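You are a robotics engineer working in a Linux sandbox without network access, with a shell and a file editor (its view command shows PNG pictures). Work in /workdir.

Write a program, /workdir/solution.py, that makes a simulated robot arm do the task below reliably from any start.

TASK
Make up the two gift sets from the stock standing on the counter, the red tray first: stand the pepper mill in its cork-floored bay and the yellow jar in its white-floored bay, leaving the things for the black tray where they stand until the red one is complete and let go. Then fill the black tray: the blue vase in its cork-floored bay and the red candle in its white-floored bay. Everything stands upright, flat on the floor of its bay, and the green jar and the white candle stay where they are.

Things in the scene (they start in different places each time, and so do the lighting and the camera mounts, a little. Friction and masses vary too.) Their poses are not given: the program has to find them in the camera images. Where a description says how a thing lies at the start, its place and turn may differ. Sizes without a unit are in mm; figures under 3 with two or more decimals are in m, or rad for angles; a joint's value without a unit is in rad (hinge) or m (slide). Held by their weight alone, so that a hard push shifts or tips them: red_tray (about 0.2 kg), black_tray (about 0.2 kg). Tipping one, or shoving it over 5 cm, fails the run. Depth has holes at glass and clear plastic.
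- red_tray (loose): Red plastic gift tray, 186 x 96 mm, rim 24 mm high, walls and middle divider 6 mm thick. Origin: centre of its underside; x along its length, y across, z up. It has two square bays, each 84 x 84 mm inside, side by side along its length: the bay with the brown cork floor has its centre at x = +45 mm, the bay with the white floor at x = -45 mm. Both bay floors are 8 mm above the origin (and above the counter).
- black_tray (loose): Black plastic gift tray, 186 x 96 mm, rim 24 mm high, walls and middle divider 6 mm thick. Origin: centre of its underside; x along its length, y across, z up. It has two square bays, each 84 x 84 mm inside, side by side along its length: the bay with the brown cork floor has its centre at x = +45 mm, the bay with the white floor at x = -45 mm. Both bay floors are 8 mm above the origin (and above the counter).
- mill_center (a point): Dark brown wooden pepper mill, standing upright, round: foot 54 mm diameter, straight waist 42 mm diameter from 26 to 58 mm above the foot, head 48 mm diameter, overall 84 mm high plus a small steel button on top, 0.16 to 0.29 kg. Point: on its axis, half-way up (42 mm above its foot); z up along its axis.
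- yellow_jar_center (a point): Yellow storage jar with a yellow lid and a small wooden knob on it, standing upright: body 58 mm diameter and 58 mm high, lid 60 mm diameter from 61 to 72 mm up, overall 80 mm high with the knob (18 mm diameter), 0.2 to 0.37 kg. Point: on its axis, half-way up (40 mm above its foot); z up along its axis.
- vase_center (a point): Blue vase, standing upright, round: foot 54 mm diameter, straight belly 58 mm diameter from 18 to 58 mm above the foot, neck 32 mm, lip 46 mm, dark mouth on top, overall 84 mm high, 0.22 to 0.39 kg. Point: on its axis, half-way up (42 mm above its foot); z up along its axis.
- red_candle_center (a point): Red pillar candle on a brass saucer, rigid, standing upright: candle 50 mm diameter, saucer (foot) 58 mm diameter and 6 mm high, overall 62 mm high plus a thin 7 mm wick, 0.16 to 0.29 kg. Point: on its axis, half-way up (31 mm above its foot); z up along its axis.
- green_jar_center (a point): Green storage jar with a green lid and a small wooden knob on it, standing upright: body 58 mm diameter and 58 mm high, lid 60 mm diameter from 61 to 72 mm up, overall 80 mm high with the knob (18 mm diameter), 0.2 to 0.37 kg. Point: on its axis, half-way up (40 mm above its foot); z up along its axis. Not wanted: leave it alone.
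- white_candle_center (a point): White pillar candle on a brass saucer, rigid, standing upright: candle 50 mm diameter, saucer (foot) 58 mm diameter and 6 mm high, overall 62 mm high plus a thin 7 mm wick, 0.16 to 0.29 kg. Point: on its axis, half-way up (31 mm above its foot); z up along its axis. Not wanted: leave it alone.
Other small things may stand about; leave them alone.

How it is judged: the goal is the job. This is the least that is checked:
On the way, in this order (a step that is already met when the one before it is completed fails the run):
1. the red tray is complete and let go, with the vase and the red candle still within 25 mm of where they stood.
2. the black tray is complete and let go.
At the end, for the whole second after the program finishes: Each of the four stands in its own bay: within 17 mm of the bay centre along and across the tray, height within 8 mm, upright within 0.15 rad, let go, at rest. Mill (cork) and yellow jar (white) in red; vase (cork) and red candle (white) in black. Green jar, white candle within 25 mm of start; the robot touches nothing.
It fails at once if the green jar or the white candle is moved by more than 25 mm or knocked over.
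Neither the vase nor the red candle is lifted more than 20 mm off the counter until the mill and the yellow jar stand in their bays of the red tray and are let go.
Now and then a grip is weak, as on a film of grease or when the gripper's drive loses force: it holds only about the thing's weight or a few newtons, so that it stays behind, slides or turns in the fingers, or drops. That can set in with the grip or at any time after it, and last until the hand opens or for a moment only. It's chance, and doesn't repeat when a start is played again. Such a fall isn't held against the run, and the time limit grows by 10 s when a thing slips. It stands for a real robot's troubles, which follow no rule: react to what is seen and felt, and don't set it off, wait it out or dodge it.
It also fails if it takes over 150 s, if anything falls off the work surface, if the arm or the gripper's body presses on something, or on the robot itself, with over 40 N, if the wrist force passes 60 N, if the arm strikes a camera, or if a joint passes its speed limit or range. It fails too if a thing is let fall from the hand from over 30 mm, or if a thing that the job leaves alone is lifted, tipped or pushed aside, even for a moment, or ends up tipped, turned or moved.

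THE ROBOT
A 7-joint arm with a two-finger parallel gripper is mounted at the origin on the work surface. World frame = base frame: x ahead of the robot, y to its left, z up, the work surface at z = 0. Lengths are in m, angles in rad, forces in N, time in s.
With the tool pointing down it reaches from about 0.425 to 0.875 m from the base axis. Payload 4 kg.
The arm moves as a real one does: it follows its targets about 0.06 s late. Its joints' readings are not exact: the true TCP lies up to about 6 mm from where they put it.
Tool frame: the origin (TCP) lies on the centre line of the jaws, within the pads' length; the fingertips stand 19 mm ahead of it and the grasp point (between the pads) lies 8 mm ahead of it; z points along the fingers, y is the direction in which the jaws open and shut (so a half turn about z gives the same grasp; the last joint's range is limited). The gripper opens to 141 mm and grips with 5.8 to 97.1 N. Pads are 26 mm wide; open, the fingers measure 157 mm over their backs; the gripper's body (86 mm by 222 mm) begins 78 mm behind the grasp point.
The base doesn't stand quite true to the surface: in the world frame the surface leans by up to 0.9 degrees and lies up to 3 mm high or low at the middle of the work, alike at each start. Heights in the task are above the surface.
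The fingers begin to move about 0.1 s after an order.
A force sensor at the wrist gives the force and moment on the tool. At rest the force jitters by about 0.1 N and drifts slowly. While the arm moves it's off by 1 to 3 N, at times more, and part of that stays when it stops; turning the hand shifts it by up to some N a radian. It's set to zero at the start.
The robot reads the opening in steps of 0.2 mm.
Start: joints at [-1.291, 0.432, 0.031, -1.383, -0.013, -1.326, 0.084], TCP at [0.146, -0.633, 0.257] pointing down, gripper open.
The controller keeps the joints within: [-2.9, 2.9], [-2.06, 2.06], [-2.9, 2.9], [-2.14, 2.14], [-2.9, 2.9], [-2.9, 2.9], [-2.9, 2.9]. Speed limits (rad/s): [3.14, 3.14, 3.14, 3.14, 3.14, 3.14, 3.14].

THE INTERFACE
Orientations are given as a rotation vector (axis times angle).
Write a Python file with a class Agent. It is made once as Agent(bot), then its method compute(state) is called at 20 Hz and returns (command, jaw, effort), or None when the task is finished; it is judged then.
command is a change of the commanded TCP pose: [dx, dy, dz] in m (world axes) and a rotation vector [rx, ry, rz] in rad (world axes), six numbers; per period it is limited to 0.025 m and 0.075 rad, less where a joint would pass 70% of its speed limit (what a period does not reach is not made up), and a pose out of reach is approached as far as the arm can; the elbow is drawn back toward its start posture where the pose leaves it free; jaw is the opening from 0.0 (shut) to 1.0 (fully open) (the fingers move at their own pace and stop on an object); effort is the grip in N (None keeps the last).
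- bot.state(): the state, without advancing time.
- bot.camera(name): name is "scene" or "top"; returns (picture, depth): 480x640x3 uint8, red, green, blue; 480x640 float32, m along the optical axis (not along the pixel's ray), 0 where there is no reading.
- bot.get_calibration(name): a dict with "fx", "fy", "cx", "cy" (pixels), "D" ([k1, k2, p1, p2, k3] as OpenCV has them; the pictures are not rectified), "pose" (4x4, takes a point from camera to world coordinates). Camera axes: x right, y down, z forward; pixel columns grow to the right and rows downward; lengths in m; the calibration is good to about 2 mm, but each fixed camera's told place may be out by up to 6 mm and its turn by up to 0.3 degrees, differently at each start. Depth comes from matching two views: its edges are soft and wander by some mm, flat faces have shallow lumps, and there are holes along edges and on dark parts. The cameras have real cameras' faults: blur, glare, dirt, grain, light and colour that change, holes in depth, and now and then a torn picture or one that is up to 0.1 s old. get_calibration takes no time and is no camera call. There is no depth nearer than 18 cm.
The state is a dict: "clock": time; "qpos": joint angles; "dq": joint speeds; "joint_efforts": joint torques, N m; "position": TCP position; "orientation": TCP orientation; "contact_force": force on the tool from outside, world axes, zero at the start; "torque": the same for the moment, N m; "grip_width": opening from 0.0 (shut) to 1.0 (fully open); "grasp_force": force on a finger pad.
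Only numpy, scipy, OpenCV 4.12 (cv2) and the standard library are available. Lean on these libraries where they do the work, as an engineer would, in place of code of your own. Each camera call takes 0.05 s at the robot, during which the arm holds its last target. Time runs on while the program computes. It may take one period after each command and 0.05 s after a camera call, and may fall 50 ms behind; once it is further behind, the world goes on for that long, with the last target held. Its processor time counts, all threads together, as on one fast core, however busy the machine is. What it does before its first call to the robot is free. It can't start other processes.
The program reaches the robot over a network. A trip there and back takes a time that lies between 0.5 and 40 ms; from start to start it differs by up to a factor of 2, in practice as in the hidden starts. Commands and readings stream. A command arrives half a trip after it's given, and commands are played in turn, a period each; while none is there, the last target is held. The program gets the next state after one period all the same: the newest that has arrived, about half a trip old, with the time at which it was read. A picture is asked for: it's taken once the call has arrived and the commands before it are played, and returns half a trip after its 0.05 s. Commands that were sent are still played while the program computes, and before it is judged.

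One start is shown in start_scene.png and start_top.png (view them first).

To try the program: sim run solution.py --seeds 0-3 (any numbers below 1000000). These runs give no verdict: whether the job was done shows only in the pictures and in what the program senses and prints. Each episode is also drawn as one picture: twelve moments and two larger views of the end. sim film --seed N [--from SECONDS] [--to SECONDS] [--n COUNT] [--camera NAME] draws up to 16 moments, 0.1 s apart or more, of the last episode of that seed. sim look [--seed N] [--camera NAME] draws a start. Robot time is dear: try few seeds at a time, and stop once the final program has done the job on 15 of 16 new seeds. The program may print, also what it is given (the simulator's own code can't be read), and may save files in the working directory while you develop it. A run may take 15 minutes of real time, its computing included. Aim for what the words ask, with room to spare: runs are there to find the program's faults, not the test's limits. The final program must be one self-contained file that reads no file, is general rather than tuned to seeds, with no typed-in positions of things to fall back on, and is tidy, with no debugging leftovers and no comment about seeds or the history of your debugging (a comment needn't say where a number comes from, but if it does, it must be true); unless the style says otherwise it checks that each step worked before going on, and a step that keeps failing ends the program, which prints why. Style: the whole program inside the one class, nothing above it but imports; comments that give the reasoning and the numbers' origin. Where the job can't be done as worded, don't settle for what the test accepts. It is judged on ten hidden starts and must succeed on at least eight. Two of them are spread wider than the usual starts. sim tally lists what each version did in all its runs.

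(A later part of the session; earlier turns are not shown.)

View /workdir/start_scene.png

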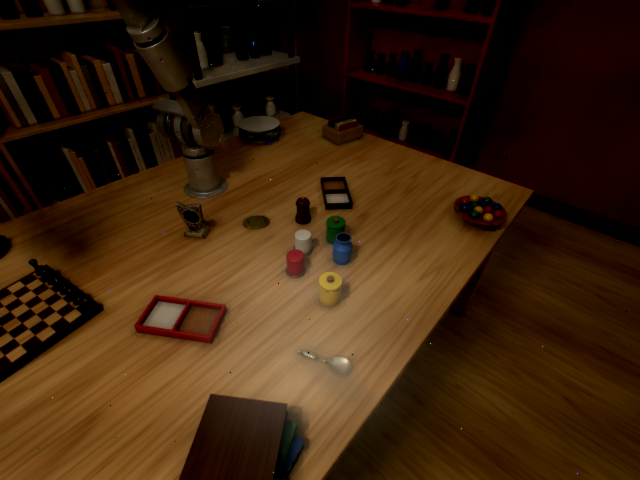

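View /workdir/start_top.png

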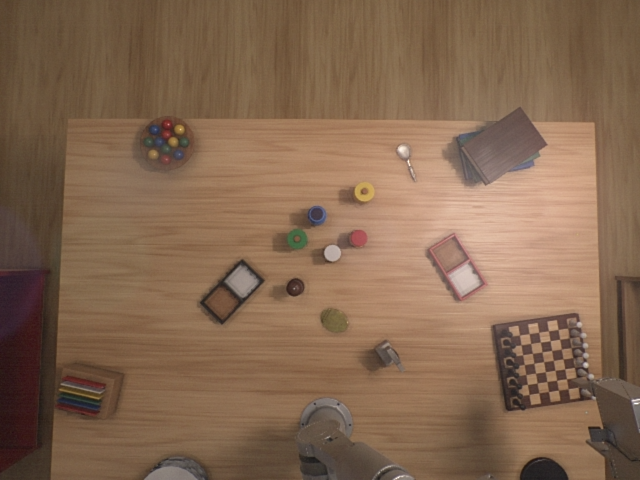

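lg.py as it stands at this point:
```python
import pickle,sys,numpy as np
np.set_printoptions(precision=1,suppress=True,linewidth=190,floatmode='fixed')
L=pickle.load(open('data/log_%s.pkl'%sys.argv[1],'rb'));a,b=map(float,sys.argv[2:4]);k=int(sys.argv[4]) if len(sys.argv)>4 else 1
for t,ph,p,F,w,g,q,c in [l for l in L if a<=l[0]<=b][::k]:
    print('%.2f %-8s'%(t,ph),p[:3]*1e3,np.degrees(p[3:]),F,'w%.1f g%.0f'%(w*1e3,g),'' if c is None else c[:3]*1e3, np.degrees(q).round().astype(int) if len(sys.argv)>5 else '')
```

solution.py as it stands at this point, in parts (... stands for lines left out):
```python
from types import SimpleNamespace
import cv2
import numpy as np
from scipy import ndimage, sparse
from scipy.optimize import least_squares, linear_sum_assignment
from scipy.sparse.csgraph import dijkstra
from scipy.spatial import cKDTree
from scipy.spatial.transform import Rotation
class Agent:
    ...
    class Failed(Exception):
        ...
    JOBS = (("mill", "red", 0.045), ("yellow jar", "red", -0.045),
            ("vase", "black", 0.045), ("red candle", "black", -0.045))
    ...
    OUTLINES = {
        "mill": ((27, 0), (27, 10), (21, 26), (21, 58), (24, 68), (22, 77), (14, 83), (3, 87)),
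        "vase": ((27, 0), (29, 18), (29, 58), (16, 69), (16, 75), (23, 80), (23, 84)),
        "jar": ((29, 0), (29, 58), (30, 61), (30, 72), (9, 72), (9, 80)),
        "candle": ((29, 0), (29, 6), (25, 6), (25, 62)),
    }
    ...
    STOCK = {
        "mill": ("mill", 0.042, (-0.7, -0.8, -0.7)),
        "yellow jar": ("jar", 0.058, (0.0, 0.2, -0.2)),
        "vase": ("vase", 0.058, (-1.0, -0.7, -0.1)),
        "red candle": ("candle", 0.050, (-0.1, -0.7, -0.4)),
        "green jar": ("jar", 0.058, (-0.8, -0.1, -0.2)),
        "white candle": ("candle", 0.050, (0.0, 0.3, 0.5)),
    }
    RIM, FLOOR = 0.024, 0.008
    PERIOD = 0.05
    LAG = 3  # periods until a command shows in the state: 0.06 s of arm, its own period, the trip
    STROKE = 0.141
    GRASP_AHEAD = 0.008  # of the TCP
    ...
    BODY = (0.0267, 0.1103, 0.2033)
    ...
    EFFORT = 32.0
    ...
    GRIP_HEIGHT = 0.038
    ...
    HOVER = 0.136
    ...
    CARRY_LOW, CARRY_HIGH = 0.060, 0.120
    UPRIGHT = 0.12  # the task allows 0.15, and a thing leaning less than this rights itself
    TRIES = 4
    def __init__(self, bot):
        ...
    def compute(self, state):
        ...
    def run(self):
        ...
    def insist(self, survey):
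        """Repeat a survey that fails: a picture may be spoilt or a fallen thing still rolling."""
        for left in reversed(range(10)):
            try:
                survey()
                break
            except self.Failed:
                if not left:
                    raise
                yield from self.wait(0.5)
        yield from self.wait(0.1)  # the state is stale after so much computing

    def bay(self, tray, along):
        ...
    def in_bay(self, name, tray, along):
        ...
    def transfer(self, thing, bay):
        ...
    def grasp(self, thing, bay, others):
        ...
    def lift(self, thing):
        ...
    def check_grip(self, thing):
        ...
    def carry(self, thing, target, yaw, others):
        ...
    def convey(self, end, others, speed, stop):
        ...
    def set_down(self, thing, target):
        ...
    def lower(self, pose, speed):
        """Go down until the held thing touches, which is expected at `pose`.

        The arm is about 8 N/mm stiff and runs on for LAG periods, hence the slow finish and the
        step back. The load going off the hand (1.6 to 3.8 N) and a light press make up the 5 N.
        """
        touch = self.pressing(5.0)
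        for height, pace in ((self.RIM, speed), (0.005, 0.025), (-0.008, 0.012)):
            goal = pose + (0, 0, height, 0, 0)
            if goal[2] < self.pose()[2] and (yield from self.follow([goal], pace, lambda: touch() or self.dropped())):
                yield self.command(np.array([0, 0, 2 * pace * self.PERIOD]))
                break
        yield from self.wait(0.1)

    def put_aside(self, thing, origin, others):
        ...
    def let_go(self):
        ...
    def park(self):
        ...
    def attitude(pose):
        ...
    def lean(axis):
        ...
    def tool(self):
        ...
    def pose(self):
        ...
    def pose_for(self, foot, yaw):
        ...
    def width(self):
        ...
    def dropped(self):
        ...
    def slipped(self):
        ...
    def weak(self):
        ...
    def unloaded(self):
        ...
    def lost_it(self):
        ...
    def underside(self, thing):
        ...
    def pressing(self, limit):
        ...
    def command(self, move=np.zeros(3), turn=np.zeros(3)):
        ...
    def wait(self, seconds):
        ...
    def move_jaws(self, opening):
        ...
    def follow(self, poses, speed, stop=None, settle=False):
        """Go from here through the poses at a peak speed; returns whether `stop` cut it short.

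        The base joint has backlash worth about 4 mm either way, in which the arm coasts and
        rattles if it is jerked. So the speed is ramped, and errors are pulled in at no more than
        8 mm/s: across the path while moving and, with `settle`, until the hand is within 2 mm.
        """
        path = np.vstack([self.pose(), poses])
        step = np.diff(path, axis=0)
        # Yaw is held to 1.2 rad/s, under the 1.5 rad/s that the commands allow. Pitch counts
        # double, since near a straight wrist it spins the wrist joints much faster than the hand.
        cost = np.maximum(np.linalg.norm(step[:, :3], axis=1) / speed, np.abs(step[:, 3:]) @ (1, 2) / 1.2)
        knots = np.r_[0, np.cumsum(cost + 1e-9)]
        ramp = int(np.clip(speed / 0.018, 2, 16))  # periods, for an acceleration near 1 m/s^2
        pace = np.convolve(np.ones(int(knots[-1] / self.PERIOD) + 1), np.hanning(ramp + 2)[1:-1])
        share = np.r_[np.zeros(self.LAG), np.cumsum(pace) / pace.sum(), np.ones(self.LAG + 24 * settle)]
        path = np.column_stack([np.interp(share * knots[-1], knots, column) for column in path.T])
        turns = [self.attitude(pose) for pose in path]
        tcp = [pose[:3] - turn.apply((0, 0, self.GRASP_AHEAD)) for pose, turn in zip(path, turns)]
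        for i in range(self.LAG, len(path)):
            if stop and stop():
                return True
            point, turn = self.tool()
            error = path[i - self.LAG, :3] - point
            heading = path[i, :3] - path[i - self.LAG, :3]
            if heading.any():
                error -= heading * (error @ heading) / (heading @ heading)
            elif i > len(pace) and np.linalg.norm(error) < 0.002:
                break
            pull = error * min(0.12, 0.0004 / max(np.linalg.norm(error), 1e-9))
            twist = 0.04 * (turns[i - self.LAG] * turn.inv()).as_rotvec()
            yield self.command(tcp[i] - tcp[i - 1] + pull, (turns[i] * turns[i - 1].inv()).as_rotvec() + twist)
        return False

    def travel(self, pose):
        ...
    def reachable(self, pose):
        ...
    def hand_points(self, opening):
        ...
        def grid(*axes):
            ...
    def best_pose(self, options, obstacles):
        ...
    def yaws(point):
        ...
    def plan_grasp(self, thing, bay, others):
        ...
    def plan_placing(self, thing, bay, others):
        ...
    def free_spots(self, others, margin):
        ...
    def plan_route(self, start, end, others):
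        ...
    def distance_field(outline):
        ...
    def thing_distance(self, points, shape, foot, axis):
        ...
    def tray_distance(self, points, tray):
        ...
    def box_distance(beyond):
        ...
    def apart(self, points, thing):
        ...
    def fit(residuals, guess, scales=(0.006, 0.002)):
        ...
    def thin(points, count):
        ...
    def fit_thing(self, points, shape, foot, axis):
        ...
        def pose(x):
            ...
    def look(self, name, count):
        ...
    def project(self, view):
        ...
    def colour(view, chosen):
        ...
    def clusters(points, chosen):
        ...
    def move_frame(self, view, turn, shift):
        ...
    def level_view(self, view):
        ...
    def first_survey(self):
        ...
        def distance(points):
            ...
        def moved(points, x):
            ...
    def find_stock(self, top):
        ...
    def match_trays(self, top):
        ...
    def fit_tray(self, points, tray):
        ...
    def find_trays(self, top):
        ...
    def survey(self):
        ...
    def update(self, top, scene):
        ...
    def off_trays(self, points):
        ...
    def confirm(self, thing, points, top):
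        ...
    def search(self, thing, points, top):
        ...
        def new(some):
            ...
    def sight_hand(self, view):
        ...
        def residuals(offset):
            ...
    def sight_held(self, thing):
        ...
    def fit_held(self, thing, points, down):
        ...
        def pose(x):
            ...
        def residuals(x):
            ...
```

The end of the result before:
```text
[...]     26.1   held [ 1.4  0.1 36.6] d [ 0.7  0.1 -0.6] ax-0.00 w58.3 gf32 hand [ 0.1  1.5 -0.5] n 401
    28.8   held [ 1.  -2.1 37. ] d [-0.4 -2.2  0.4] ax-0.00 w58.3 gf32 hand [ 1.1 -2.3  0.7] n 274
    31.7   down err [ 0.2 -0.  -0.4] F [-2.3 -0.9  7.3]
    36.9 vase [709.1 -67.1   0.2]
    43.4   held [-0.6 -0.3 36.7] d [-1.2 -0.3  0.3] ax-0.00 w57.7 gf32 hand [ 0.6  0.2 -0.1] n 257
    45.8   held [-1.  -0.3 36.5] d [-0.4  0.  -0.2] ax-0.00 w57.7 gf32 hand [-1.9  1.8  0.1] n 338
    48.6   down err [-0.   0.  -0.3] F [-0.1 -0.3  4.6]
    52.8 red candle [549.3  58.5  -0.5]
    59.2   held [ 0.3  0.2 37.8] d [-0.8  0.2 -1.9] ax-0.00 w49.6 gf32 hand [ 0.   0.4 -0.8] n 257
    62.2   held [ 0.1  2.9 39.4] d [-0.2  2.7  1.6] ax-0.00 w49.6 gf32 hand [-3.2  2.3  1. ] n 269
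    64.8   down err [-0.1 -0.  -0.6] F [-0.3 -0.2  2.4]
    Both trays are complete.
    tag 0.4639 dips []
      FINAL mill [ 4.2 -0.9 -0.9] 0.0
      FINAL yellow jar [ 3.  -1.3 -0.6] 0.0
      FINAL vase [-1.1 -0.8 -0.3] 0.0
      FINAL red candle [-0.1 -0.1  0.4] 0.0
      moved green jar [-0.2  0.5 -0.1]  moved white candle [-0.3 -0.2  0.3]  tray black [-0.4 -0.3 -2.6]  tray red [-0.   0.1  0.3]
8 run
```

```bash
cd /workdir; python3 lg.py 0.4746 23.8 26.2 2; echo; python3 lg.py 0.4921 41 43 2; echo; python3 lg.py 0.4733 42.6 44.5 2;echo; python3 lg.py 0.4792 38.2 39.6; echo; python3 lg.py 0.4731 9.2 10.2; echo;  python3 lg.py 0.4733 33 34.4; echo; python3 lg.py 0.4731 45.3 49.3 2
cat > hf.py <<'E'
import pickle,glob,numpy as np,time
from types import SimpleNamespace as N
from scipy.spatial.transform import Rotation as R
from solution import Agent
a=Agent.__new__(Agent);a.fields={s:a.distance_field(l) for s,l in a.OUTLINES.items()}
res={}
for f in glob.glob('data/held_*'):
  for shape,p,d,foot,axis,t in pickle.load(open(f,'rb')):
    def run(f0,a0): a.held=N(foot=f0,axis=a0);a.fit_held(N(shape=shape),p,d);return a.held
    ref=run(foot,axis).foot
    for sl in(.008,.018,.03): res.setdefault((shape,sl),[]).append(np.linalg.norm(run(ref-sl*d,axis).foot-ref)*1e3)
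    r=R.from_rotvec((0,.3,0));res.setdefault((shape,'t'),[]).append(np.linalg.norm(run(r.apply(ref),r.apply(axis)).foot-ref)*1e3)
for k,v in res.items():print(k,np.sort(v).round().astype(int))
E
python3 hf.py
```

```text
23.82 grasp    [516.0 191.2  57.9] [-31.2   0.0] [ 0.3 -0.4 -0.1] w86.0 g0 [ 0.1 -0.0 -5.6] 
23.93 grasp    [516.0 191.2  46.5] [-31.2   0.0] [-0.1 -0.1 -0.8] w86.0 g0 [ 0.1 -0.0 -2.9] 
24.02 grasp    [515.8 191.1  38.8] [-31.2   0.1] [ 0.3 -0.1 -1.1] w86.0 g0 [ 0.1  0.0 -0.3] 
24.12 grasp    [516.1 191.4  37.1] [-31.2   0.1] [ 0.2 -0.0 -0.2] w86.0 g0 [ 0.0 -0.0  0.0] 
24.23 grasp    [516.3 191.8  37.0] [-31.3   0.1] [ 0.0  0.1 -0.1] w86.0 g0 [0.0 0.0 0.0] 
24.32 grasp    [516.4 191.7  36.8] [-31.3   0.1] [0.2 0.1 0.1] w83.0 g0 [0.0 0.0 0.0] 
24.43 grasp    [516.3 191.5  36.6] [-31.3   0.1] [ 0.1 -0.0  0.3] w70.6 g0 [0.0 0.0 0.0] 
24.52 grasp    [516.0 191.2  36.4] [-31.2   0.1] [-0.4  0.2  0.9] w58.5 g32 [0.0 0.0 0.0] 
24.62 grasp    [516.1 191.1  36.3] [-31.2   0.1] [-1.9 -0.3  5.1] w58.3 g32 [0.0 0.0 0.0] 
24.73 grasp    [516.1 191.1  36.2] [-31.2   0.1] [-0.0 -0.3  0.4] w58.5 g18 [0.0 0.0 0.0] 
24.82 grasp    [516.1 191.1  35.9] [-31.2   0.1] [ 0.3  0.0 -0.7] w59.0 g6 [0.0 0.0 0.0] 
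24.93 grasp    [516.2 191.3  36.3] [-31.2   0.1] [ 0.4  0.1 -0.1] w67.9 g0 [0.0 0.0 0.0] 
25.02 grasp    [516.4 191.4  36.8] [-31.2   0.0] [ 0.2 -0.0  0.0] w81.1 g0 [0.0 0.0 0.0] 
25.12 grasp    [516.5 191.4  37.0] [-31.2   0.0] [ 0.2 -0.1 -0.1] w85.5 g0 [0.0 0.0 0.0] 
25.23 grasp    [516.5 191.4  37.2] [-31.2   0.0] [ 0.4 -0.1 -0.1] w86.0 g0 [0.0 0.0 0.0] 
25.32 grasp    [516.5 191.4  37.3] [-31.2   0.0] [0.4 0.0 0.1] w86.0 g0 [0.0 0.0 0.0] 
25.43 grasp    [516.5 191.4  37.4] [-31.2   0.0] [ 0.1  0.2 -0.0] w86.0 g0 [0.0 0.0 0.0] 
25.52 grasp    [516.5 191.4  37.4] [-31.2   0.0] [ 0.4  0.1 -0.1] w83.0 g0 [0.0 0.0 0.0] 
25.62 grasp    [516.5 191.3  37.4] [-31.2   0.0] [ 0.2  0.2 -0.0] w70.6 g0 [0.0 0.0 0.0] 
25.73 grasp    [516.4 191.3  37.4] [-31.2   0.0] [ 0.2 -0.1 -0.4] w58.5 g32 [0.0 0.0 0.0] 
25.82 grasp    [516.4 191.3  37.4] [-31.2   0.0] [ 0.0 -0.0  0.3] w58.3 g32 [0.0 0.0 0.0] 
25.93 lift     [516.4 191.3  37.4] [-31.2   0.0] [-0.1 -0.4 -0.0] w58.3 g32 [-0.0  0.0  0.3] 
26.02 lift     [516.4 191.3  37.5] [-31.3   0.0] [ 0.2 -0.0 -3.3] w58.3 g32 [-0.0  0.0  2.8] 
26.12 lift     [516.5 191.5  40.5] [-31.2  -0.1] [ 0.7 -0.0 -3.8] w58.3 g32 [-0.0 -0.0  5.3] 

41.02 grasp    [450.2  64.0  51.8] [-14.8   0.1] [ 0.3  0.1 -0.4] w86.0 g0 [ 0.0  0.0 -4.5] 
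41.12 grasp    [450.0  64.1  41.9] [-14.8   0.2] [ 0.4  0.3 -1.3] w86.0 g0 [ 0.1  0.0 -1.3] 
41.22 grasp    [450.0  64.1  37.5] [-14.8   0.2] [ 0.1  0.5 -0.5] w86.0 g0 [ 0.1  0.0 -0.0] 
41.32 grasp    [450.5  64.2  37.3] [-14.8   0.1] [-0.0  0.1  0.1] w86.0 g0 [0.0 0.0 0.0] 
41.42 grasp    [450.5  64.2  37.2] [-14.8   0.1] [0.1 0.3 0.1] w86.0 g0 [0.0 0.0 0.0] 
41.52 grasp    [450.5  64.2  37.2] [-14.8   0.1] [-0.2  0.1 -0.0] w77.2 g0 [0.0 0.0 0.0] 
41.62 grasp    [450.5  64.2  37.2] [-14.8   0.1] [-0.0  0.3 -0.2] w63.6 g0 [0.0 0.0 0.0] 
41.72 grasp    [450.3  64.2  37.2] [-14.8   0.1] [-0.0  0.6 -0.2] w57.7 g32 [0.0 0.0 0.0] 
41.82 grasp    [450.3  64.2  37.2] [-14.8   0.1] [ 0.2  0.5 -0.2] w57.7 g32 [0.0 0.0 0.0] 
41.92 grasp    [450.3  64.2  37.2] [-14.8   0.1] [ 0.4  0.7 -0.1] w57.9 g16 [0.0 0.0 0.0] 
42.02 grasp    [450.3  64.2  37.2] [-14.8   0.1] [ 0.1  0.3 -0.1] w60.9 g0 [0.0 0.0 0.0] 
42.12 grasp    [450.3  64.2  37.2] [-14.8   0.1] [ 0.1  0.4 -0.1] w73.4 g0 [0.0 0.0 0.0] 
42.22 grasp    [450.3  64.2  37.2] [-14.8   0.1] [ 0.1  0.3 -0.1] w83.9 g0 [0.0 0.0 0.0] 
42.32 grasp    [450.3  64.2  37.2] [-14.8   0.1] [ 0.3  0.3 -0.1] w85.8 g0 [0.0 0.0 0.0] 
42.42 grasp    [450.3  64.2  37.2] [-14.8   0.1] [-0.0  0.4  0.1] w86.0 g0 [0.0 0.0 0.0] 
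42.52 grasp    [450.3  64.2  37.2] [-14.8   0.1] [0.1 0.4 0.1] w86.0 g0 [0.0 0.0 0.0] 
42.62 grasp    [450.3  64.2  37.2] [-14.8   0.1] [ 0.1  0.3 -0.1] w86.0 g0 [0.0 0.0 0.0] 
42.72 grasp    [450.3  64.2  37.2] [-14.8   0.1] [0.1 0.3 0.0] w77.2 g0 [0.0 0.0 0.0] 
42.82 grasp    [450.3  64.2  37.2] [-14.8   0.1] [ 0.4  0.3 -0.0] w63.6 g0 [0.0 0.0 0.0] 
42.92 grasp    [450.3  64.2  37.2] [-14.8   0.1] [0.0 0.6 0.1] w57.7 g32 [0.0 0.0 0.0] 

42.63 grasp    [455.0 -27.8  51.5] [-14.9   0.1] [-0.2 -0.2 -0.1] w86.0 g0 [ 0.1  0.0 -4.5] 
42.73 grasp    [454.8 -27.8  41.6] [-14.9   0.1] [-0.1  0.2 -1.1] w86.0 g0 [ 0.1  0.0 -1.3] 
42.83 grasp    [454.9 -27.7  37.2] [-14.9   0.1] [-0.1 -0.2 -0.8] w86.0 g0 [ 0.1 -0.0  0.0] 
42.93 grasp    [455.4 -27.8  36.9] [-14.9   0.1] [ 0.0 -0.2  0.3] w86.0 g0 [0.0 0.0 0.0] 
43.03 grasp    [455.4 -27.7  36.9] [-14.9   0.0] [-0.0  0.0  0.3] w86.0 g0 [0.0 0.0 0.0] 
43.13 grasp    [455.4 -27.8  36.9] [-14.9   0.0] [ 0.1 -0.1  0.2] w77.2 g0 [0.0 0.0 0.0] 
43.23 grasp    [455.4 -27.8  36.9] [-14.9   0.0] [0.1 0.0 0.1] w63.6 g0 [0.0 0.0 0.0] 
43.33 grasp    [455.4 -27.7  36.9] [-14.9   0.0] [-0.0 -0.1  0.0] w57.7 g32 [0.0 0.0 0.0] 
43.43 grasp    [455.4 -27.7  36.9] [-14.9   0.0] [ 0.0 -0.0  0.1] w57.7 g32 [0.0 0.0 0.0] 
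43.53 grasp    [455.4 -27.7  36.9] [-14.9   0.0] [0.2 0.1 0.2] w57.9 g17 [0.0 0.0 0.0] 
43.63 grasp    [455.4 -27.7  36.9] [-14.9   0.0] [0.1 0.0 0.0] w60.9 g0 [0.0 0.0 0.0] 
43.73 grasp    [455.4 -27.8  36.9] [-14.9   0.0] [ 0.2  0.1 -0.1] w73.4 g0 [0.0 0.0 0.0] 
43.83 grasp    [455.4 -27.7  36.9] [-14.9   0.0] [ 0.0 -0.1  0.1] w83.9 g0 [0.0 0.0 0.0] 
43.93 grasp    [455.4 -27.8  36.9] [-14.9   0.0] [ 0.0 -0.1  0.1] w85.8 g0 [0.0 0.0 0.0] 
44.03 grasp    [455.4 -27.7  36.9] [-14.9   0.0] [ 0.0 -0.1  0.1] w86.0 g0 [0.0 0.0 0.0] 
44.13 grasp    [455.4 -27.8  36.9] [-14.9   0.0] [ 0.0 -0.1  0.2] w86.0 g0 [0.0 0.0 0.0] 
44.23 grasp    [455.4 -27.7  36.9] [-14.9   0.0] [-0.1 -0.3  0.1] w86.0 g0 [0.0 0.0 0.0] 
44.33 grasp    [455.4 -27.8  36.9] [-14.9   0.0] [0.0 0.2 0.2] w77.2 g0 [0.0 0.0 0.0] 
44.43 grasp    [455.4 -27.7  36.9] [-14.9   0.0] [ 0.3 -0.0 -0.0] w63.6 g0 [0.0 0.0 0.0] 

38.20 grasp    [493.4 154.2  42.0] [-22.8   0.1] [-0.3  0.5 -0.9] w86.0 g0 [ 0.1 -0.1 -1.3] 
38.25 grasp    [493.3 154.2  39.0] [-22.8   0.1] [-0.3  0.0 -1.2] w86.0 g0 [ 0.1 -0.1 -0.3] 
38.30 grasp    [493.5 153.9  37.6] [-22.8   0.1] [ 0.1 -0.2 -0.6] w86.0 g0 [ 0.1 -0.1  0.0] 
38.35 grasp    [493.8 153.5  37.2] [-22.8   0.0] [ 0.1  0.3 -0.0] w86.0 g0 [ 0.1 -0.0  0.0] 
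38.40 grasp    [493.8 152.7  37.2] [-22.9   0.0] [ 0.1 -0.1 -0.1] w86.0 g0 [0.0 0.0 0.0] 
38.45 grasp    [493.7 152.0  37.1] [-23.0   0.1] [ 0.4 -0.3  0.1] w86.0 g0 [0.0 0.0 0.0] 
38.50 grasp    [493.4 151.7  37.0] [-23.0   0.1] [-0.3 -0.4 -0.1] w86.0 g0 [0.0 0.0 0.0] 
38.55 grasp    [493.0 151.9  36.9] [-23.0   0.1] [-0.1  0.0 -0.1] w83.0 g0 [0.0 0.0 0.0] 
38.60 grasp    [492.7 152.0  36.8] [-22.9   0.1] [-0.8 -0.4  0.2] w77.2 g0 [0.0 0.0 0.0] 
38.65 grasp    [492.9 152.2  36.9] [-22.9   0.1] [-0.1 -0.1  0.0] w70.6 g0 [0.0 0.0 0.0] 
38.70 grasp    [493.2 152.4  37.0] [-22.9   0.1] [ 0.0 -0.1  0.1] w63.6 g0 [0.0 0.0 0.0] 
38.75 grasp    [493.4 152.5  37.1] [-22.9   0.1] [ 0.1 -0.2 -1.5] w57.7 g32 [0.0 0.0 0.0] 
38.80 grasp    [493.5 152.6  37.1] [-22.9   0.1] [ 0.1 -0.6 -1.0] w57.7 g32 [0.0 0.0 0.0] 
38.85 grasp    [493.6 152.7  37.1] [-22.9   0.1] [-0.1 -0.3 -1.4] w57.7 g32 [0.0 0.0 0.0] 
38.90 grasp    [493.7 152.9  37.1] [-22.9   0.1] [ 0.3 -0.3 -1.9] w57.7 g32 [0.0 0.0 0.0] 
38.95 lift     [493.8 153.1  37.2] [-22.9   0.1] [-0.3 -0.3 -1.6] w57.9 g21 [-0.0 -0.0  0.3] 
39.00 lift     [494.0 153.2  37.3] [-22.9   0.0] [-0.2 -0.4 -1.8] w57.9 g19 [-0.0 -0.0  1.3] 
39.05 lift     [494.2 153.3  37.5] [-22.9   0.0] [-0.0  0.1 -2.1] w57.9 g19 [-0.1 -0.0  2.7] 
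39.10 lift     [494.2 153.4  38.1] [-22.9   0.1] [ 0.3 -0.1 -1.9] w57.9 g19 [-0.1 -0.0  4.2] 
39.15 lift     [494.1 153.4  39.6] [-22.9   0.1] [ 0.3  0.1 -3.7] w57.9 g19 [-0.1 -0.1  5.2] 
39.20 lift     [493.9 153.3  43.3] [-22.9   0.1] [ 0.5 -0.2 -3.8] w57.7 g32 [-0.1 -0.1  5.5] 
39.25 lift     [493.7 153.1  48.7] [-22.9   0.1] [ 0.3 -0.3 -3.2] w57.7 g32 [-0.0 -0.0  5.5] 
39.30 lift     [493.6 152.9  54.7] [-22.9   0.1] [ 0.6  0.2 -2.7] w57.7 g32 [-0.0 -0.0  5.5] 
39.35 lift     [493.6 152.8  60.8] [-22.9   0.1] [ 0.3 -0.2 -2.2] w57.7 g32 [-0.0  0.0  5.5] 
39.40 lift     [493.7 152.9  66.8] [-22.9   0.1] [ 0.1 -0.1 -2.4] w57.7 g32 [-0.0  0.0  5.5] 
39.45 lift     [493.8 152.9  72.6] [-22.9   0.1] [ 0.0  0.4 -2.2] w57.7 g32 [-0.1 -0.0  5.5] 
39.50 lift     [494.0 153.0  78.4] [-22.9   0.1] [-0.2 -0.3 -2.9] w57.7 g32 [-0.1 -0.0  5.2] 
39.55 lift     [494.0 153.1  84.1] [-22.9   0.0] [-0.3 -0.2 -2.4] w57.7 g32 [-0.1 -0.0  4.2] 
39.60 lift     [494.2 153.1  89.4] [-22.9   0.0] [-0.0 -0.4 -2.2] w57.7 g32 [-0.1 -0.0  2.7] 

9.24 carry    [ 565.6 -104.5   98.9] [-20.7   0.1] [-0.8 -0.5 -0.8] w45.1 g32 [  1.1 -12.1   0.2] 
9.29 carry    [ 567.9 -116.9   98.9] [-21.7   0.0] [-0.3 -0.6 -1.7] w45.1 g32 [  0.9 -12.2   0.2] 
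9.34 carry    [ 570.3 -129.4   98.9] [-22.7  -0.2] [ 0.1 -0.8 -2.5] w45.1 g32 [  1.5 -12.1   0.2] 
9.39 carry    [ 571.5 -141.9   99.1] [-23.8  -0.2] [ 0.1 -0.4 -2.5] w45.1 g32 [  2.8 -11.9   0.2] 
9.44 carry    [ 572.1 -154.1   99.2] [-24.8  -0.0] [ 0.2 -0.4 -2.1] w45.1 g32 [  4.1 -11.5   0.2] 
9.49 carry    [ 573.2 -166.2   99.1] [-25.8   0.2] [-1.9  0.6 -2.8] w45.1 g32 [  4.6 -11.3   0.2] 
9.54 carry    [ 577.0 -178.6   99.0] [-26.9   0.2] [-0.5 -0.2 -1.7] w45.5 g15 [ 3.2 -7.9  0.1] 
9.59 carry    [ 581.6 -191.0   99.0] [-27.8   0.0] [-0.2 -0.1 -3.3] w45.3 g32 [ 1.8 -4.5  0.1] 
9.64 carry    [ 585.5 -202.8   99.2] [-28.3  -0.3] [ 3.0 -3.3 -3.4] w45.3 g32 [ 0.7 -1.7  0.0] 
9.69 carry    [ 585.9 -209.8   99.6] [-28.6  -0.2] [ 0.4 -2.5 -1.6] w45.3 g32 [0.0 0.0 0.0] 
9.74 carry    [ 585.8 -212.0   99.6] [-28.7  -0.2] [-0.4 -2.9 -1.9] w45.3 g32 [0.0 0.0 0.0] 
9.79 carry    [ 586.3 -209.8   99.3] [-28.5  -0.0] [-1.1 -2.5 -1.8] w45.3 g32 [0.0 0.0 0.0] 
9.84 carry    [ 587.6 -204.6   98.7] [-28.0   0.1] [ 0.3 -0.0 -3.1] w45.3 g32 [0.0 0.0 0.0] 
10.05 carry    [ 588.3 -199.5   99.1] [-27.5   0.0] [ 1.4 -0.6 -3.0] w45.3 g32 [0.0 0.0 0.0] 
10.10 carry    [ 587.7 -200.4   99.3] [-27.6   0.1] [ 0.2  0.3 -1.4] w45.3 g32 [-0.0  0.0  0.1] 
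10.15 carry    [ 587.2 -201.3   99.2] [-27.6   0.1] [ 0.1 -0.1 -2.1] w45.3 g32 [0.1 0.1 0.4] 
10.20 carry    [ 586.8 -202.2   99.3] [-27.7   0.1] [ 0.2 -0.1 -1.9] w45.3 g32 [0.1 0.2 1.0] 

33.00 set_down [394.6 175.8  53.9] [-50.2   0.0] [ 0.1 -0.1 -3.4] w58.3 g32 [ 0.0  0.0 -0.6] 
33.05 set_down [394.6 175.8  52.8] [-50.2   0.0] [-0.0  0.1 -3.8] w58.3 g32 [0.0 0.0 0.0] 
33.10 set_down [394.5 175.7  52.1] [-50.2   0.0] [-0.0  0.1 -3.6] w58.3 g32 [0.0 0.0 0.0] 
33.15 set_down [394.5 175.7  52.0] [-50.2   0.0] [ 0.1 -0.1 -3.3] w58.3 g32 [ 0.0  0.0 -0.3] 
33.20 set_down [394.6 175.8  52.0] [-50.2  -0.0] [ 0.0 -0.1 -3.2] w58.3 g32 [-0.0 -0.0 -0.6] 
33.25 set_down [394.8 175.8  51.8] [-50.2  -0.0] [ 0.1 -0.3 -3.1] w58.3 g32 [-0.0 -0.0 -0.6] 
33.30 set_down [394.9 175.9  51.3] [-50.2  -0.0] [ 0.2 -0.3 -3.2] w58.3 g32 [-0.0 -0.0 -0.6] 
33.35 set_down [394.8 175.9  50.7] [-50.2  -0.0] [ 0.1 -0.0 -3.5] w58.3 g32 [-0.0 -0.0 -0.6] 
33.40 set_down [394.7 175.8  50.1] [-50.2  -0.0] [-0.3  0.1 -3.4] w58.3 g32 [-0.0 -0.0 -0.6] 
33.45 set_down [394.6 175.8  49.5] [-50.2  -0.0] [ 0.1  0.0 -3.3] w58.3 g32 [ 0.0 -0.0 -0.6] 
33.50 set_down [394.6 175.8  48.9] [-50.2  -0.0] [ 0.1 -0.2 -3.2] w58.3 g32 [ 0.0 -0.0 -0.6] 
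33.55 set_down [394.6 175.8  48.3] [-50.2  -0.0] [ 0.3 -0.3 -3.5] w58.3 g32 [ 0.0 -0.0 -0.6] 
33.60 set_down [394.6 175.8  47.7] [-50.2  -0.0] [ 0.1 -0.2 -3.4] w58.3 g32 [ 0.0 -0.0 -0.6] 
33.65 set_down [394.4 175.9  47.4] [-50.2   0.0] [-0.5  1.0  3.1] w58.3 g32 [-0.0  0.0  1.2] 
33.70 set_down [394.0 176.5  47.1] [-50.1   0.0] [-0.0  0.7 -0.4] w58.3 g32 [0.0 0.0 0.0] 
33.75 set_down [393.7 176.9  47.1] [-50.0   0.0] [-0.2  0.2 -2.0] w58.3 g32 [0.0 0.0 0.0] 
33.80 let_go   [393.6 177.0  47.1] [-50.0   0.0] [ 0.1  0.3 -1.9] w58.3 g32 [0.0 0.0 0.0] 
33.85 let_go   [393.7 176.9  47.2] [-50.0   0.0] [-0.1  0.3 -1.5] w58.3 g32 [0.0 0.0 0.0] 
33.90 let_go   [393.7 176.9  47.2] [-50.0   0.0] [-0.1  0.3 -1.4] w58.3 g32 [0.0 0.0 0.0] 
33.95 let_go   [393.8 176.9  47.2] [-50.0   0.0] [ 0.2 -0.1  0.2] w61.3 g0 [0.0 0.0 0.0] 
34.00 let_go   [393.9 176.7  47.2] [-50.0   0.0] [-0.1  0.3 -0.2] w67.2 g0 [0.0 0.0 0.0] 
34.05 let_go   [394.1 176.4  47.2] [-50.1   0.0] [ 0.1  0.2 -0.0] w73.8 g0 [0.0 0.0 0.0] 
34.10 let_go   [394.2 176.0  47.2] [-50.1   0.0] [ 0.1 -0.1 -0.1] w78.1 g0 [0.0 0.0 0.0] 
34.15 let_go   [394.5 175.6  47.2] [-50.2   0.0] [-0.0  0.0 -0.0] w79.4 g0 [0.0 0.0 0.0] 
34.20 let_go   [394.7 175.0  47.2] [-50.3   0.0] [0.0 0.2 0.0] w80.0 g0 [0.0 0.0 0.0] 
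34.25 let_go   [395.0 174.5  47.2] [-50.3  -0.0] [ 0.6 -0.6 -0.2] w80.2 g0 [0.0 0.0 0.0] 
34.30 let_go   [394.9 174.5  47.2] [-50.3  -0.0] [ 0.2  0.3 -0.1] w80.2 g0 [0.0 0.0 0.0] 
34.35 let_go   [394.9 174.5  47.2] [-50.4  -0.0] [ 0.2 -0.1 -0.1] w80.4 g0 [0.0 0.0 0.0] 
34.40 let_go   [394.9 174.5  47.2] [-50.3  -0.0] [ 0.1  0.3 -0.3] w80.4 g0 [-0.0  0.0  0.1] 

45.33 carry    [597.9 304.2  98.5] [94.0  0.3] [ 1.2 -0.6 -3.3] w57.7 g32 [-0.1 -0.0 -0.0] 
45.42 set_down [599.8 299.0  98.4] [93.6  0.3] [ 2.7 -2.9 -4.2] w57.7 g32 [0.0 0.0 0.0] 
45.52 set_down [597.6 300.1  98.4] [93.8  0.4] [ 0.1  0.1 -3.6] w57.7 g32 [0.0 0.0 0.0] 
45.78 set_down [602.4 302.4  96.1] [94.2  0.0] [ 1.1  0.7 -3.9] w57.7 g32 [-0.4  0.2 -0.0] 
45.88 set_down [602.0 302.0  96.0] [94.2  0.1] [ 0.7 -0.1 -3.8] w57.7 g32 [-0.8  0.6 -0.0] 
45.98 set_down [601.3 301.1  95.7] [94.0  0.1] [ 0.3  0.2 -3.6] w57.7 g32 [-0.7  0.7  0.0] 
46.08 set_down [599.7 302.2  95.4] [94.0  0.1] [ 0.4 -0.3 -3.4] w57.7 g32 [-0.3  0.4  0.1] 
46.18 set_down [597.7 304.5  95.2] [94.2  0.1] [ 0.3  0.0 -3.4] w57.7 g32 [0.0 0.1 0.1] 
46.28 set_down [596.9 306.0  95.7] [94.3  0.1] [ 0.5 -0.1 -3.1] w57.7 g32 [ 0.1 -0.1 -2.4] 
46.38 set_down [597.4 307.6  94.0] [94.4 -0.1] [ 0.7 -0.2 -3.5] w57.7 g32 [-0.0 -0.3 -2.4] 
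46.48 set_down [598.4 309.1  90.1] [94.4 -0.2] [ 0.5  0.3 -3.3] w57.7 g32 [-0.1 -0.4 -2.4] 
46.58 set_down [598.6 307.9  85.3] [94.4 -0.2] [ 0.7 -0.2 -3.4] w57.7 g32 [-0.1 -0.3 -2.4] 
46.68 set_down [598.0 305.4  79.7] [94.3 -0.1] [-0.1 -0.5 -3.4] w57.7 g32 [-0.1 -0.0 -2.4] 
46.78 set_down [598.3 302.9  74.5] [94.1 -0.0] [ 0.3 -0.3 -3.4] w57.7 g32 [-0.1  0.3 -1.2] 
46.88 set_down [598.7 300.5  70.5] [93.9  0.1] [ 0.9 -0.6 -4.3] w57.7 g32 [-0.1  0.4 -0.0] 
46.98 set_down [597.6 300.7  69.9] [93.9  0.2] [ 0.9 -0.5 -3.4] w57.7 g32 [-0.0  0.1 -0.6] 
47.08 set_down [595.5 304.1  68.9] [94.2  0.1] [ 0.0  1.1 -3.2] w57.7 g32 [ 0.2 -0.1 -1.2] 
47.18 set_down [594.5 307.1  66.5] [94.5  0.0] [ 0.6 -0.2 -3.2] w57.7 g32 [ 0.2 -0.1 -1.2] 
47.28 set_down [594.1 308.9  64.0] [94.6 -0.0] [-0.1  1.7 -3.6] w57.7 g32 [ 0.2 -0.1 -1.2] 
47.38 set_down [595.5 306.5  61.5] [94.5  0.0] [ 0.4 -0.0 -3.5] w57.7 g32 [ 0.2 -0.1 -1.2] 
47.48 set_down [597.6 304.0  59.4] [94.2  0.0] [-0.1 -0.1 -3.2] w57.7 g32 [-0.0  0.2 -1.2] 
47.58 set_down [599.7 301.1  57.2] [93.9  0.0] [ 1.3 -0.6 -3.5] w57.7 g32 [-0.3  0.6 -1.1] 
47.68 set_down [599.7 300.3  55.3] [93.9  0.1] [ 1.2 -1.0 -3.4] w57.7 g32 [-0.2  0.6 -1.1] 
47.78 set_down [596.8 304.9  53.0] [94.2  0.0] [-0.0  0.7 -3.6] w57.7 g32 [ 0.1  0.3 -1.2] 
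47.88 set_down [595.5 309.9  50.9] [94.6 -0.1] [ 0.5 -0.4 -3.0] w57.7 g32 [ 0.2 -0.4 -0.1] 
47.98 set_down [595.6 312.5  49.9] [94.8 -0.3] [ 0.7  1.4 -4.0] w57.7 g32 [ 0.1 -0.4  0.0] 
48.08 set_down [597.5 309.0  50.1] [94.5 -0.2] [ 0.7 -0.3 -3.5] w57.7 g32 [-0.1 -0.0 -0.6] 
48.18 set_down [599.0 305.2  49.4] [94.2 -0.1] [ 0.6 -0.2 -3.7] w57.7 g32 [-0.1  0.1 -0.7] 
48.28 set_down [599.7 301.9  48.1] [93.9  0.1] [ 0.8 -1.0 -3.0] w57.7 g32 [-0.1  0.1 -0.7] 
48.38 set_down [597.4 304.1  46.7] [94.1  0.0] [-0.3 -0.2 -3.3] w57.7 g32 [-0.0  0.1 -0.7] 
48.48 set_down [597.1 307.3  45.4] [94.3 -0.1] [ 0.6 -0.0 -3.4] w57.7 g32 [ 0.0 -0.1 -0.6] 
48.58 set_down [597.1 308.5  44.6] [94.4 -0.1] [ 0.5 -0.8  0.6] w57.7 g32 [ 0.0 -0.2 -0.5] 
48.68 set_down [597.1 308.4  44.5] [94.4 -0.1] [-0.2  0.4  2.9] w57.7 g32 [0.0 0.0 0.0] 
48.78 let_go   [597.1 308.4  44.5] [94.4 -0.1] [-0.0  0.2  0.7] w57.7 g32 [0.0 0.0 0.0] 
48.88 let_go   [597.2 308.4  44.5] [94.4 -0.1] [-0.2 -0.1  2.0] w57.7 g32 [0.0 0.0 0.0] 
48.98 let_go   [596.9 307.9  44.0] [94.4 -0.1] [ 0.0 -0.1 -0.2] w66.6 g0 [0.0 0.0 0.0] 
49.08 let_go   [597.4 306.9  43.9] [94.3 -0.1] [0.5 0.2 0.2] w77.3 g0 [0.0 0.0 0.0] 
49.18 let_go   [598.0 305.4  43.9] [94.2 -0.0] [ 0.3 -0.1 -0.2] w79.4 g0 [0.0 0.0 0.0] 
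49.28 let_go   [598.9 303.6  43.9] [94.0 -0.0] [ 0.6  0.2 -0.2] w79.6 g0 [0.0 0.0 0.0] 
('mill', 0.008) [0 0 0 0 0 0 0 0 0 0 0 0 1 1 1 1 5]
('mill', 0.018) [0 0 0 0 0 0 0 0 0 0 0 0 0 0 1 1 4]
('mill', 0.03) [0 0 0 0 0 0 0 0 0 0 0 0 0 0 1 1 4]
('mill', 't') [0 0 0 1 1 1 1 1 1 1 1 1 2 2 2 2 2]
('jar', 0.008) [0 0 0 0 0 0 0 0 0 0 0 0 0 0 0 6]
('jar', 0.018) [0 0 0 0 0 0 0 0 0 0 0 0 0 0 0 5]
('jar', 0.03) [0 0 0 0 0 0 0 0 0 0 0 0 0 0 0 1]
('jar', 't') [0 0 0 0 1 1 1 1 1 1 1 1 1 1 2 2]
('vase', 0.008) [0 0 0 0 0 0 0 0 0 0 0 0 0 0 0 1]
('vase', 0.018) [0 0 0 0 0 0 0 0 0 0 0 0 0 0 0 1]
('vase', 0.03) [0 0 0 0 0 0 0 0 0 0 0 0 0 0 0 1]
('vase', 't') [ 0  0  0  0  0  0  0  0  0  1  1  1  2  2  2 12]
('candle', 0.008) [0 0 0 0 0 0 0 0 0 0 0 0 0 0 0 0]
('candle', 0.018) [0 0 0 0 0 0 0 0 0 0 0 0 0 0 0 0]
('candle', 0.03) [0 0 0 0 0 0 0 0 0 0 0 0 0 0 0 0]
('candle', 't') [0 0 0 1 1 1 1 1 1 1 1 1 1 1 2 2]
```

```bash
cd /workdir; python3 - <<'E'
s=open('solution.py').read()
def rep(a,b):
    global s
    assert s.count(a)>=1,a
    s=s.replace(a,b)
rep('''        """Go from here through the poses at a peak speed; returns whether `stop` cut it short.

        The base joint has backlash worth about 4 mm either way, in which the arm coasts and
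        rattles if it is jerked. So the speed is ramped, and errors are pulled in at no more than
        8 mm/s: across the path while moving and, with `settle`, until the hand is within 2 mm.
''','''        """Go through the poses at a speed (or one per leg); returns whether `stop` cut it short.

        The base joint has backlash worth about 4 mm either way, in which the arm coasts and
        rattles at about 1.5 Hz if it is jerked. So the speed is ramped, and the error is smoothed
        and pulled in at no more than 8 mm/s, which does not feed the rattle: across the path
        while moving and, with `settle`, until the hand is within 2 mm.
''')
rep("np.clip(speed / 0.018, 2, 16)","np.clip(np.max(speed) / 0.018, 2, 16)")
rep("        for i in range(self.LAG, len(path)):\n","        drift = np.zeros(3)\n        for i in range(self.LAG, len(path)):\n")
rep('''            elif i > len(pace) and np.linalg.norm(error) < 0.002:
                break
            pull = error * min(0.12, 0.0004 / max(np.linalg.norm(error), 1e-9))
''','''            elif i > len(pace) and np.linalg.norm([error, drift], axis=1).max() < 0.002:
                break
            drift += (error - drift) / 6
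            pull = drift * min(0.08, 0.0004 / max(np.linalg.norm(drift), 1e-9))
''')
a=s.index("        for height, pace in ((self.RIM, speed)");b=s.index("        yield from self.wait(0.1)\n\n    def put_aside")
s=s[:a]+'''        heights = np.minimum(pose[2] + np.array([self.RIM, 0.005, -0.008]), self.pose()[2])
        legs = [np.r_[pose[:2], height, pose[3:]] for height in heights]
        if (yield from self.follow(legs, np.array([speed, 0.025, 0.012]), lambda: touch() or self.dropped())):
            yield self.command(self.last_move * (0, 0, -2))
'''+s[b:]
open('solution.py','w').write(s)
E
cat > fault.py <<'E'

Dev=Agent
class Agent(Dev):
    done=();left=0;fake=False;t0c=None;cur=None
    def transfer(s,th,bay):
        s.cur=th;s.curbay=bay; yield from super().transfer(th,bay)
    def compute(s,st):
        if s.fake:
            if s.opening>0: s.fake=False
            else: st=dict(st,grasp_force=3.)
        c=super().compute(st)
        if c is None or s.cur is None: return c
        n=s.cur.name;mode=PLAN.get(n)
        if mode and n not in s.done and s.held is not None:
            d=np.linalg.norm(s.pose()[:2]-s.curbay[:2]);e=np.linalg.norm(s.pose()[:2]-s.cur.foot[:2])
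            go={'behind':s.ph=='lift','drop':s.ph=='carry' and e>.08,'weak':s.ph=='carry' and e>.08,'weakrim':s.ph=='carry' and d<.06,'rim':s.ph=='carry' and d<.085,'rim2':s.ph=='carry' and d<.06,'lower':s.ph=='set_down' and s.pose()[2]<.09,'blip':s.ph=='carry' and e>.06}[mode]
            if go:
                s.done+=(n,);s.say('INJECT',mode,n)
                if mode[:4]=='weak': s.fake=True
                else: s.left={'behind':7,'blip':1}.get(mode,4); s.w0=s.width()
        if s.left: s.left-=1; return c[0],(s.w0+.003)/s.STROKE,c[2]
        return c
E
cat solution.py devtail.py > dev.py
(cat dev.py fault.py; echo "PLAN={'mill':'behind','yellow jar':'weak','vase':'drop','red candle':'lower'}") > t1.py
(cat dev.py fault.py; echo "PLAN={'mill':'rim','yellow jar':'blip','vase':'weakrim','red candle':'rim2'}") > t2.py
(sim run t1.py --seeds 12; sim run t2.py --seeds 13-14) > r2.txt;  grep -v -e ' hand \[.*\]$' -e printed r2.txt
```

```text
seed 12: ran (110.66 s, 1.86 s of it while the program computed)
  peaks (forces smoothed over 0.04 s; joint_speed as a share of its limit): {'wrist_N': 10.97, 'joint_speed': 0.29}
    1.3 mill [521.8 -74.9  -1.3]
    7.0 INJECT behind mill
    7.6 s, mill: it fell from the fingers
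    12.2 mill [523.8 -74.1  -1.5]
    18.9   held [ 0.8  0.5 38.2] d [-0.5  0.5  0.7] ax-0.00 w45.1 gf32 hand [0.5 0.3 0.4] n 297
    21.2   held [ 0.8 -0.4 37.7] d [ 0.  -0.9 -0.5] ax-0.00 w45.1 gf32 hand [-1.8 -0.1  1. ] n 475
    24.4   down err [ 0.5  0.  -1.1] F [-2.6  1.8  9.3]
    28.6 yellow jar [581.4 177.   -0.6]
    35.6   held [ 1.1 -0.5 37.7] d [-0.2 -0.5  0.4] ax-0.00 w58.3 gf32 hand [-0.7 -1.4  0.5] n 278
    36.3 INJECT weak yellow jar
    36.9   held [ 1.  -1.4 47.8] d [-0.1 -0.9 10. ] ax-0.00 w58.3 gf3 hand [ 0.3 -3.3  0.8] n 389
    36.9   plan [ 691.2  137.2   47.8 -578.6    1.1] 0.088 0.015
    39.4 s, yellow jar: the grip has gone weak
    44.1 yellow jar [694.3 140.3  -0.5]
    49.5 s, yellow jar: the grip is weak; gripping again
    52.0   held [-0.2  1.2 43. ] d [-0.   1.2  4.2] ax0.00 w58.3 gf32 hand [-0.1  1.9  0.4] n 332
    55.5   held [-0.7  0.1 42.2] d [-0.4 -1.2 -0.8] ax0.00 w58.3 gf32 hand [-3.8 -0.6 -0.2] n 492
    58.2   down err [ 0.8 -0.1 -0.2] F [-1.3  0.9  6.4]
    62.5 vase [686.7  32.5   0.3]
    69.3   held [-0.5 -2.  37. ] d [-1.4 -2.  -1. ] ax-0.00 w57.7 gf32 hand [ 0.  -0.9 -0.4] n 431
    70.0 INJECT drop vase
    70.6 s, vase: it fell from the fingers
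    74.6 SEARCH vase [596.8 165.6   0.4] [  0.   0. 100.]
    75.5 vase [596.8 165.6   0.4]
    81.4   held [ 0.3  0.7 37.2] d [-0.   0.7  0.7] ax-0.00 w57.7 gf32 hand [ 0.  -0.4  0.9] n 303
    83.5   held [ 0.8  2.2 36.8] d [ 0.5  1.5 -0.4] ax-0.00 w57.7 gf32 hand [ 4.2  1.7 -1.6] n 271
    86.4   down err [ 0.1 -0.  -0.1] F [-2.5 -0.7  5.1]
    91.4 red candle [437.6  18.6  -1.1]
    97.6   held [-1.   0.8 37.8] d [-1.5  0.8 -0.1] ax-0.00 w49.6 gf32 hand [ 0.3 -0.1  0.5] n 239
    101.0   held [-0.7  1.2 36.9] d [ 0.3  0.4 -0.9] ax-0.00 w49.6 gf32 hand [ 6.6 -4.6 -0. ] n 152
    101.8 INJECT lower red candle
    102.9   held [-1.9  0.8 68.2] d [-1.2 -0.4 31.3] ax-0.00 w49.2 gf32 hand [-2.5  4.1 -0.7] n 215
    105.3   down err [-0.4 -0.2 -0.7] F [0.1 0.4 3.1]
    Both trays are complete.
    tag 0.4823 dips [(7.2, 0), (7.2, 0), (7.3, 0), (7.3, 0), (35.9, 24), (36.4, 3), (36.4, 3), (36.5, 3)]
      FINAL mill [ 0.2  0.1 -1.6] 0.0
      FINAL yellow jar [-0.5  1.8 -0.7] 0.0
      FINAL vase [-2.6 -0.7  0.1] 0.0
      FINAL red candle [ 2.8  0.5 -0.7] 0.0
      moved white candle [-0.6 -0.1  0.1]  moved green jar [ 0.1 -0.  -0.1]  tray black [ 0.   0.3 -9.5]  tray red [-0.2 -0.1 -0.2]
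seed 12 drawn, picture: /workdir/pics/film_56_12.png
1 run
seed 13: ran (82.13 s, 3.27 s of it while the program computed)
  peaks (forces smoothed over 0.04 s; joint_speed as a share of its limit): {'wrist_N': 20.86, 'joint_speed': 0.22}
    1.8 mill [517.2 139.1  -1. ]
    9.5   held [ 0.1 -0.5 37. ] d [-1.1 -0.5 -0.5] ax-0.00 w45.1 gf32 hand [ 0.  -1.2  0.3] n 225
    11.2 INJECT rim mill
    11.9   held [ 0.1 -0.5 37. ] d [0. 0. 0.] ax-0.00 w39.2 gf27 hand [-4.1  0.5  0.4] n 369
    13.2   held [ 0.1 -0.5 37. ] d [0. 0. 0.] ax-0.00 w39.0 gf27 hand [ 1.1 -0.1 -0.4] n 356
    14.5   held [ 0.1 -0.5 37. ] d [0. 0. 0.] ax-0.00 w39.0 gf25 hand [-1.1 -0.2  0. ] n 378
    16.1   held [ 0.1 -0.5 37. ] d [0. 0. 0.] ax-0.00 w38.7 gf25 hand [ 0.5 -0.1  0.1] n 389
    17.6   held [ 0.1 -0.5 37. ] d [0. 0. 0.] ax-0.00 w38.7 gf25 hand [-0.4  0.2 -0.1] n 407
    18.8   plan [ 429.8 -346.1   37.1 -920.3    3. ] 0.07200000000000001 0.015
    19.6 s, mill: it keeps meeting something before it reaches the floor
    22.9 SEARCH mill [ 428.6 -281.7   53.9] [ -5.4 -87.9 -47.3]
    24.9 mill [ 428.9 -281.5   53.7]
    24.9   plan [  426.6  -315.     35.8 -1641.7  1040. ] 0.07 0.015
    32.2   held [-31.6  -0.3  20.6] d [ 0.3 -0.3  0.1] ax0.85 w41.7 gf33 hand [-0.6 -0.5  0.1] n 257
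    32.2   plan None None 0.0
    32.2   plan None None 0.0
    32.2   plan None None 0.0
    32.2   plan None None 0.0
    32.2   plan None None 0.0
    32.2   plan None None 0.0
    32.2   plan None None 0.0
    32.2   plan None None 0.0
    32.2   plan None None 0.0
    32.2   plan None None 0.0
    32.2   plan None None 0.0
    32.2   plan None None 0.0
    32.2   plan None None 0.0
    37.4 s, mill: there is no room to stand it up
    43.1 mill [ 430.2 -279.9   54.3]
    43.1   plan [  426.8  -313.     36.  -1672.4   960. ] 0.07 0.014
    50.7   held [-34.7  -0.5  17. ] d [ 0.  -0.5  0.1] ax0.90 w41.9 gf31 hand [-0.9 -0.5  0. ] n 256
    50.7   plan None None 0.0
    50.7   plan None None 0.0
    50.7   plan None None 0.0
    50.7   plan None None 0.0
    50.7   plan None None 0.0
    50.7   plan None None 0.0
    50.7   plan None None 0.0
    50.7   plan None None 0.0
    50.7   plan None None 0.0
    50.7   plan None None 0.0
    50.7   plan None None 0.0
    50.7   plan None None 0.0
    50.7   plan None None 0.0
    56.0 s, mill: there is no room to stand it up
    61.5 mill [ 430.6 -279.6   53.9]
    61.5   plan [  426.9  -312.9    36.1 -1683.1   880. ] 0.07 0.015
    69.1   held [-36.3   0.6  14.4] d [-0.3  0.6 -0.1] ax0.92 w41.7 gf32 hand [-1.3 -0.8 -0.1] n 225
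    69.1   plan None None 0.0
    69.1   plan None None 0.0
    69.1   plan None None 0.0
    69.1   plan None None 0.0
    69.1   plan None None 0.0
    69.1   plan None None 0.0
    69.1   plan None None 0.0
    69.1   plan None None 0.0
    69.1   plan None None 0.0
    69.1   plan None None 0.0
    69.1   plan None None 0.0
    69.1   plan None None 0.0
    69.1   plan None None 0.0
    74.3 s, mill: there is no room to stand it up
    Stopped: the mill is not in its bay after 4 tries
    tag 0.4988 dips [(11.3, 0), (11.4, 1), (11.4, 1), (11.5, 0), (11.6, 0), (13.8, 26), (13.9, 25), (13.9, 25)]
      FINAL mill [34.2  2.5 45.9] 2.05
      FINAL yellow jar [-94.4 243.1  -7.9] 0.0
      FINAL vase [-97.7 218.2  -7.4] 0.0
      FINAL red candle [-118.1   69.5   -8.5] 0.0
      moved white candle [ 0.4 -0.5 -0.6]  moved green jar [-0.1 -0.1  0. ]  tray black [ 0.2 -0.2  3.4]  tray red [ 0.6  0.8 -0.2]
seed 14: ran (116.83 s, 2.08 s of it while the program computed)
  peaks (forces smoothed over 0.04 s; joint_speed as a share of its limit): {'wrist_N': 5.68, 'joint_speed': 0.33}
    1.3 mill [503.4 -12.4  -1.9]
    8.6   held [ 2.9 -0.7 36.1] d [ 1.3 -0.7 -1.4] ax-0.00 w45.1 gf32 hand [-0.5  0.6 -1.3] n 281
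    9.8 INJECT rim mill
    10.4 s, mill: it fell from the fingers
    14.0 SEARCH mill [ 583.1 -257.8   34.1] [ 70.6 -68.4  18.5]
    16.0 mill [ 582.7 -257.6   34. ]
    16.0   plan [ 609.8 -283.4   46.1 -760.4  400. ] 0.07 0.0115
    21.8   held [-29.1   0.6  24.4] d [ 0.1  0.6 -1. ] ax0.83 w42.8 gf28 hand [ 0.1 -0.  -0. ] n 368
    21.8   plan [ 589.6 -271.2   45.7 1475.4 -983.7] 0.07200000000000001 0.0146
    28.1   held [-30.9  -1.4  24.6] d [-1.8 -2.   0.2] ax0.83 w42.8 gf28 hand [-1.9 -2.7 -2.8] n 330
    30.6   down err [-0.1  0.2 -0.8] F [-1.2  0.9  2.7]
    37.8 yellow jar [607.7 -14.4  -0.6]
    44.1   held [ 1.3 -1.2 37.5] d [-0.8 -1.2  0.1] ax-0.00 w58.3 gf32 hand [-0.2 -0.8  0.2] n 402
    44.8 INJECT blip yellow jar
    45.5   held [ 1.   1.4 57.7] d [-0.3  2.6 20.2] ax-0.00 w59.8 gf31 hand [ 0.2  0.9 -0.8] n 454
    45.5   plan [ 517.7 -102.4   57.8 -436.4    0.7] 0.088 0.015
    47.2 s, yellow jar: it has slid in the fingers
    51.6 yellow jar [ 518.4 -104.2    0. ]
    58.1   held [ 1.2 -0.4 37.1] d [-0.8 -0.4 -0.3] ax-0.00 w58.3 gf32 hand [ 0.2  0.1 -0. ] n 429
    60.9   held [ 1.6  1.5 37.8] d [0.4 1.9 0.7] ax-0.00 w58.3 gf32 hand [-0.8  1.3 -0. ] n 426
    63.8   down err [1.4 2.6 0.3] F [0.1 0.  2.5]
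    68.2 vase [ 646.4 -119.1   -0.2]
    74.4   held [ 1.3 -1.  38.7] d [-0.4 -1.  -0.1] ax-0.00 w57.7 gf32 hand [ 0.2 -0.2 -0.1] n 252
    76.4 INJECT weakrim vase
    77.0   held [ 1.2 -0.8 38. ] d [-0.1  0.1 -0.7] ax-0.00 w57.7 gf3 hand [-0.3  6.7  1.4] n 291
    77.0   plan [ 737.5  176.1   38.1 -412.8    0.6] 0.088 0.015
    81.0 s, vase: the grip has gone weak
    85.8 vase [741.1 172.6   0.9]
    92.3   held [ 0.7 -0.6 36.2] d [ 0.3 -0.6  0.2] ax-0.00 w57.7 gf32 hand [-0.   0.5  0.2] n 378
    94.0   held [ 2.1 -0.4 36.9] d [1.4 0.3 0.7] ax-0.00 w57.7 gf32 hand [-0.   2.2 -0.4] n 305
    97.2   down err [ 0.2 -0.3 -0.5] F [-1.3 -0.4  3.5]
    101.9 red candle [420.8  62.5   0.2]
    101.9   plan [ 420.8   62.5   38.2 -252.6  200. ] 0.078 0.015
    108.1   held [ 7.3 -1.6 37.1] d [-0.6 -1.6  0.5] ax-0.20 w49.6 gf32 hand [-0.3 -0.5 -0.1] n 216
    108.1   plan [ 629.8  172.2   45.8 -931.9  201.2] 0.08 0.0136
    109.3 INJECT rim2 red candle
    110.0 s, red candle: it fell from the fingers
    114.6 SEARCH red candle [616.5 166.4   8.1] [  0.   0. 100.]
    Both trays are complete.
    tag 0.4950 dips [(9.9, 1), (10.0, 0), (10.0, 0), (10.1, 0), (10.1, 0), (10.2, 0), (10.2, 0), (44.9, 0)]
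      FINAL mill [ 0.4 -1.4 -1.4] 0.0
      FINAL yellow jar [ 0.7 -2.7  0.1] 0.0
      FINAL vase [ 2.7 -1.9  0.7] 0.0
      FINAL red candle [-10.2  12.7   0.1] 0.0
      moved white candle [0.5 1.  0.2]  moved green jar [ 0.4  0.6 -0.1]  tray black [-0.4  0.   4.6]  tray red [ 1.5 -0.3 -3.2]
seed 13 drawn, picture: /workdir/pics/film_58_13.png
seed 14 drawn, picture: /workdir/pics/film_58_14.png
2 run
```

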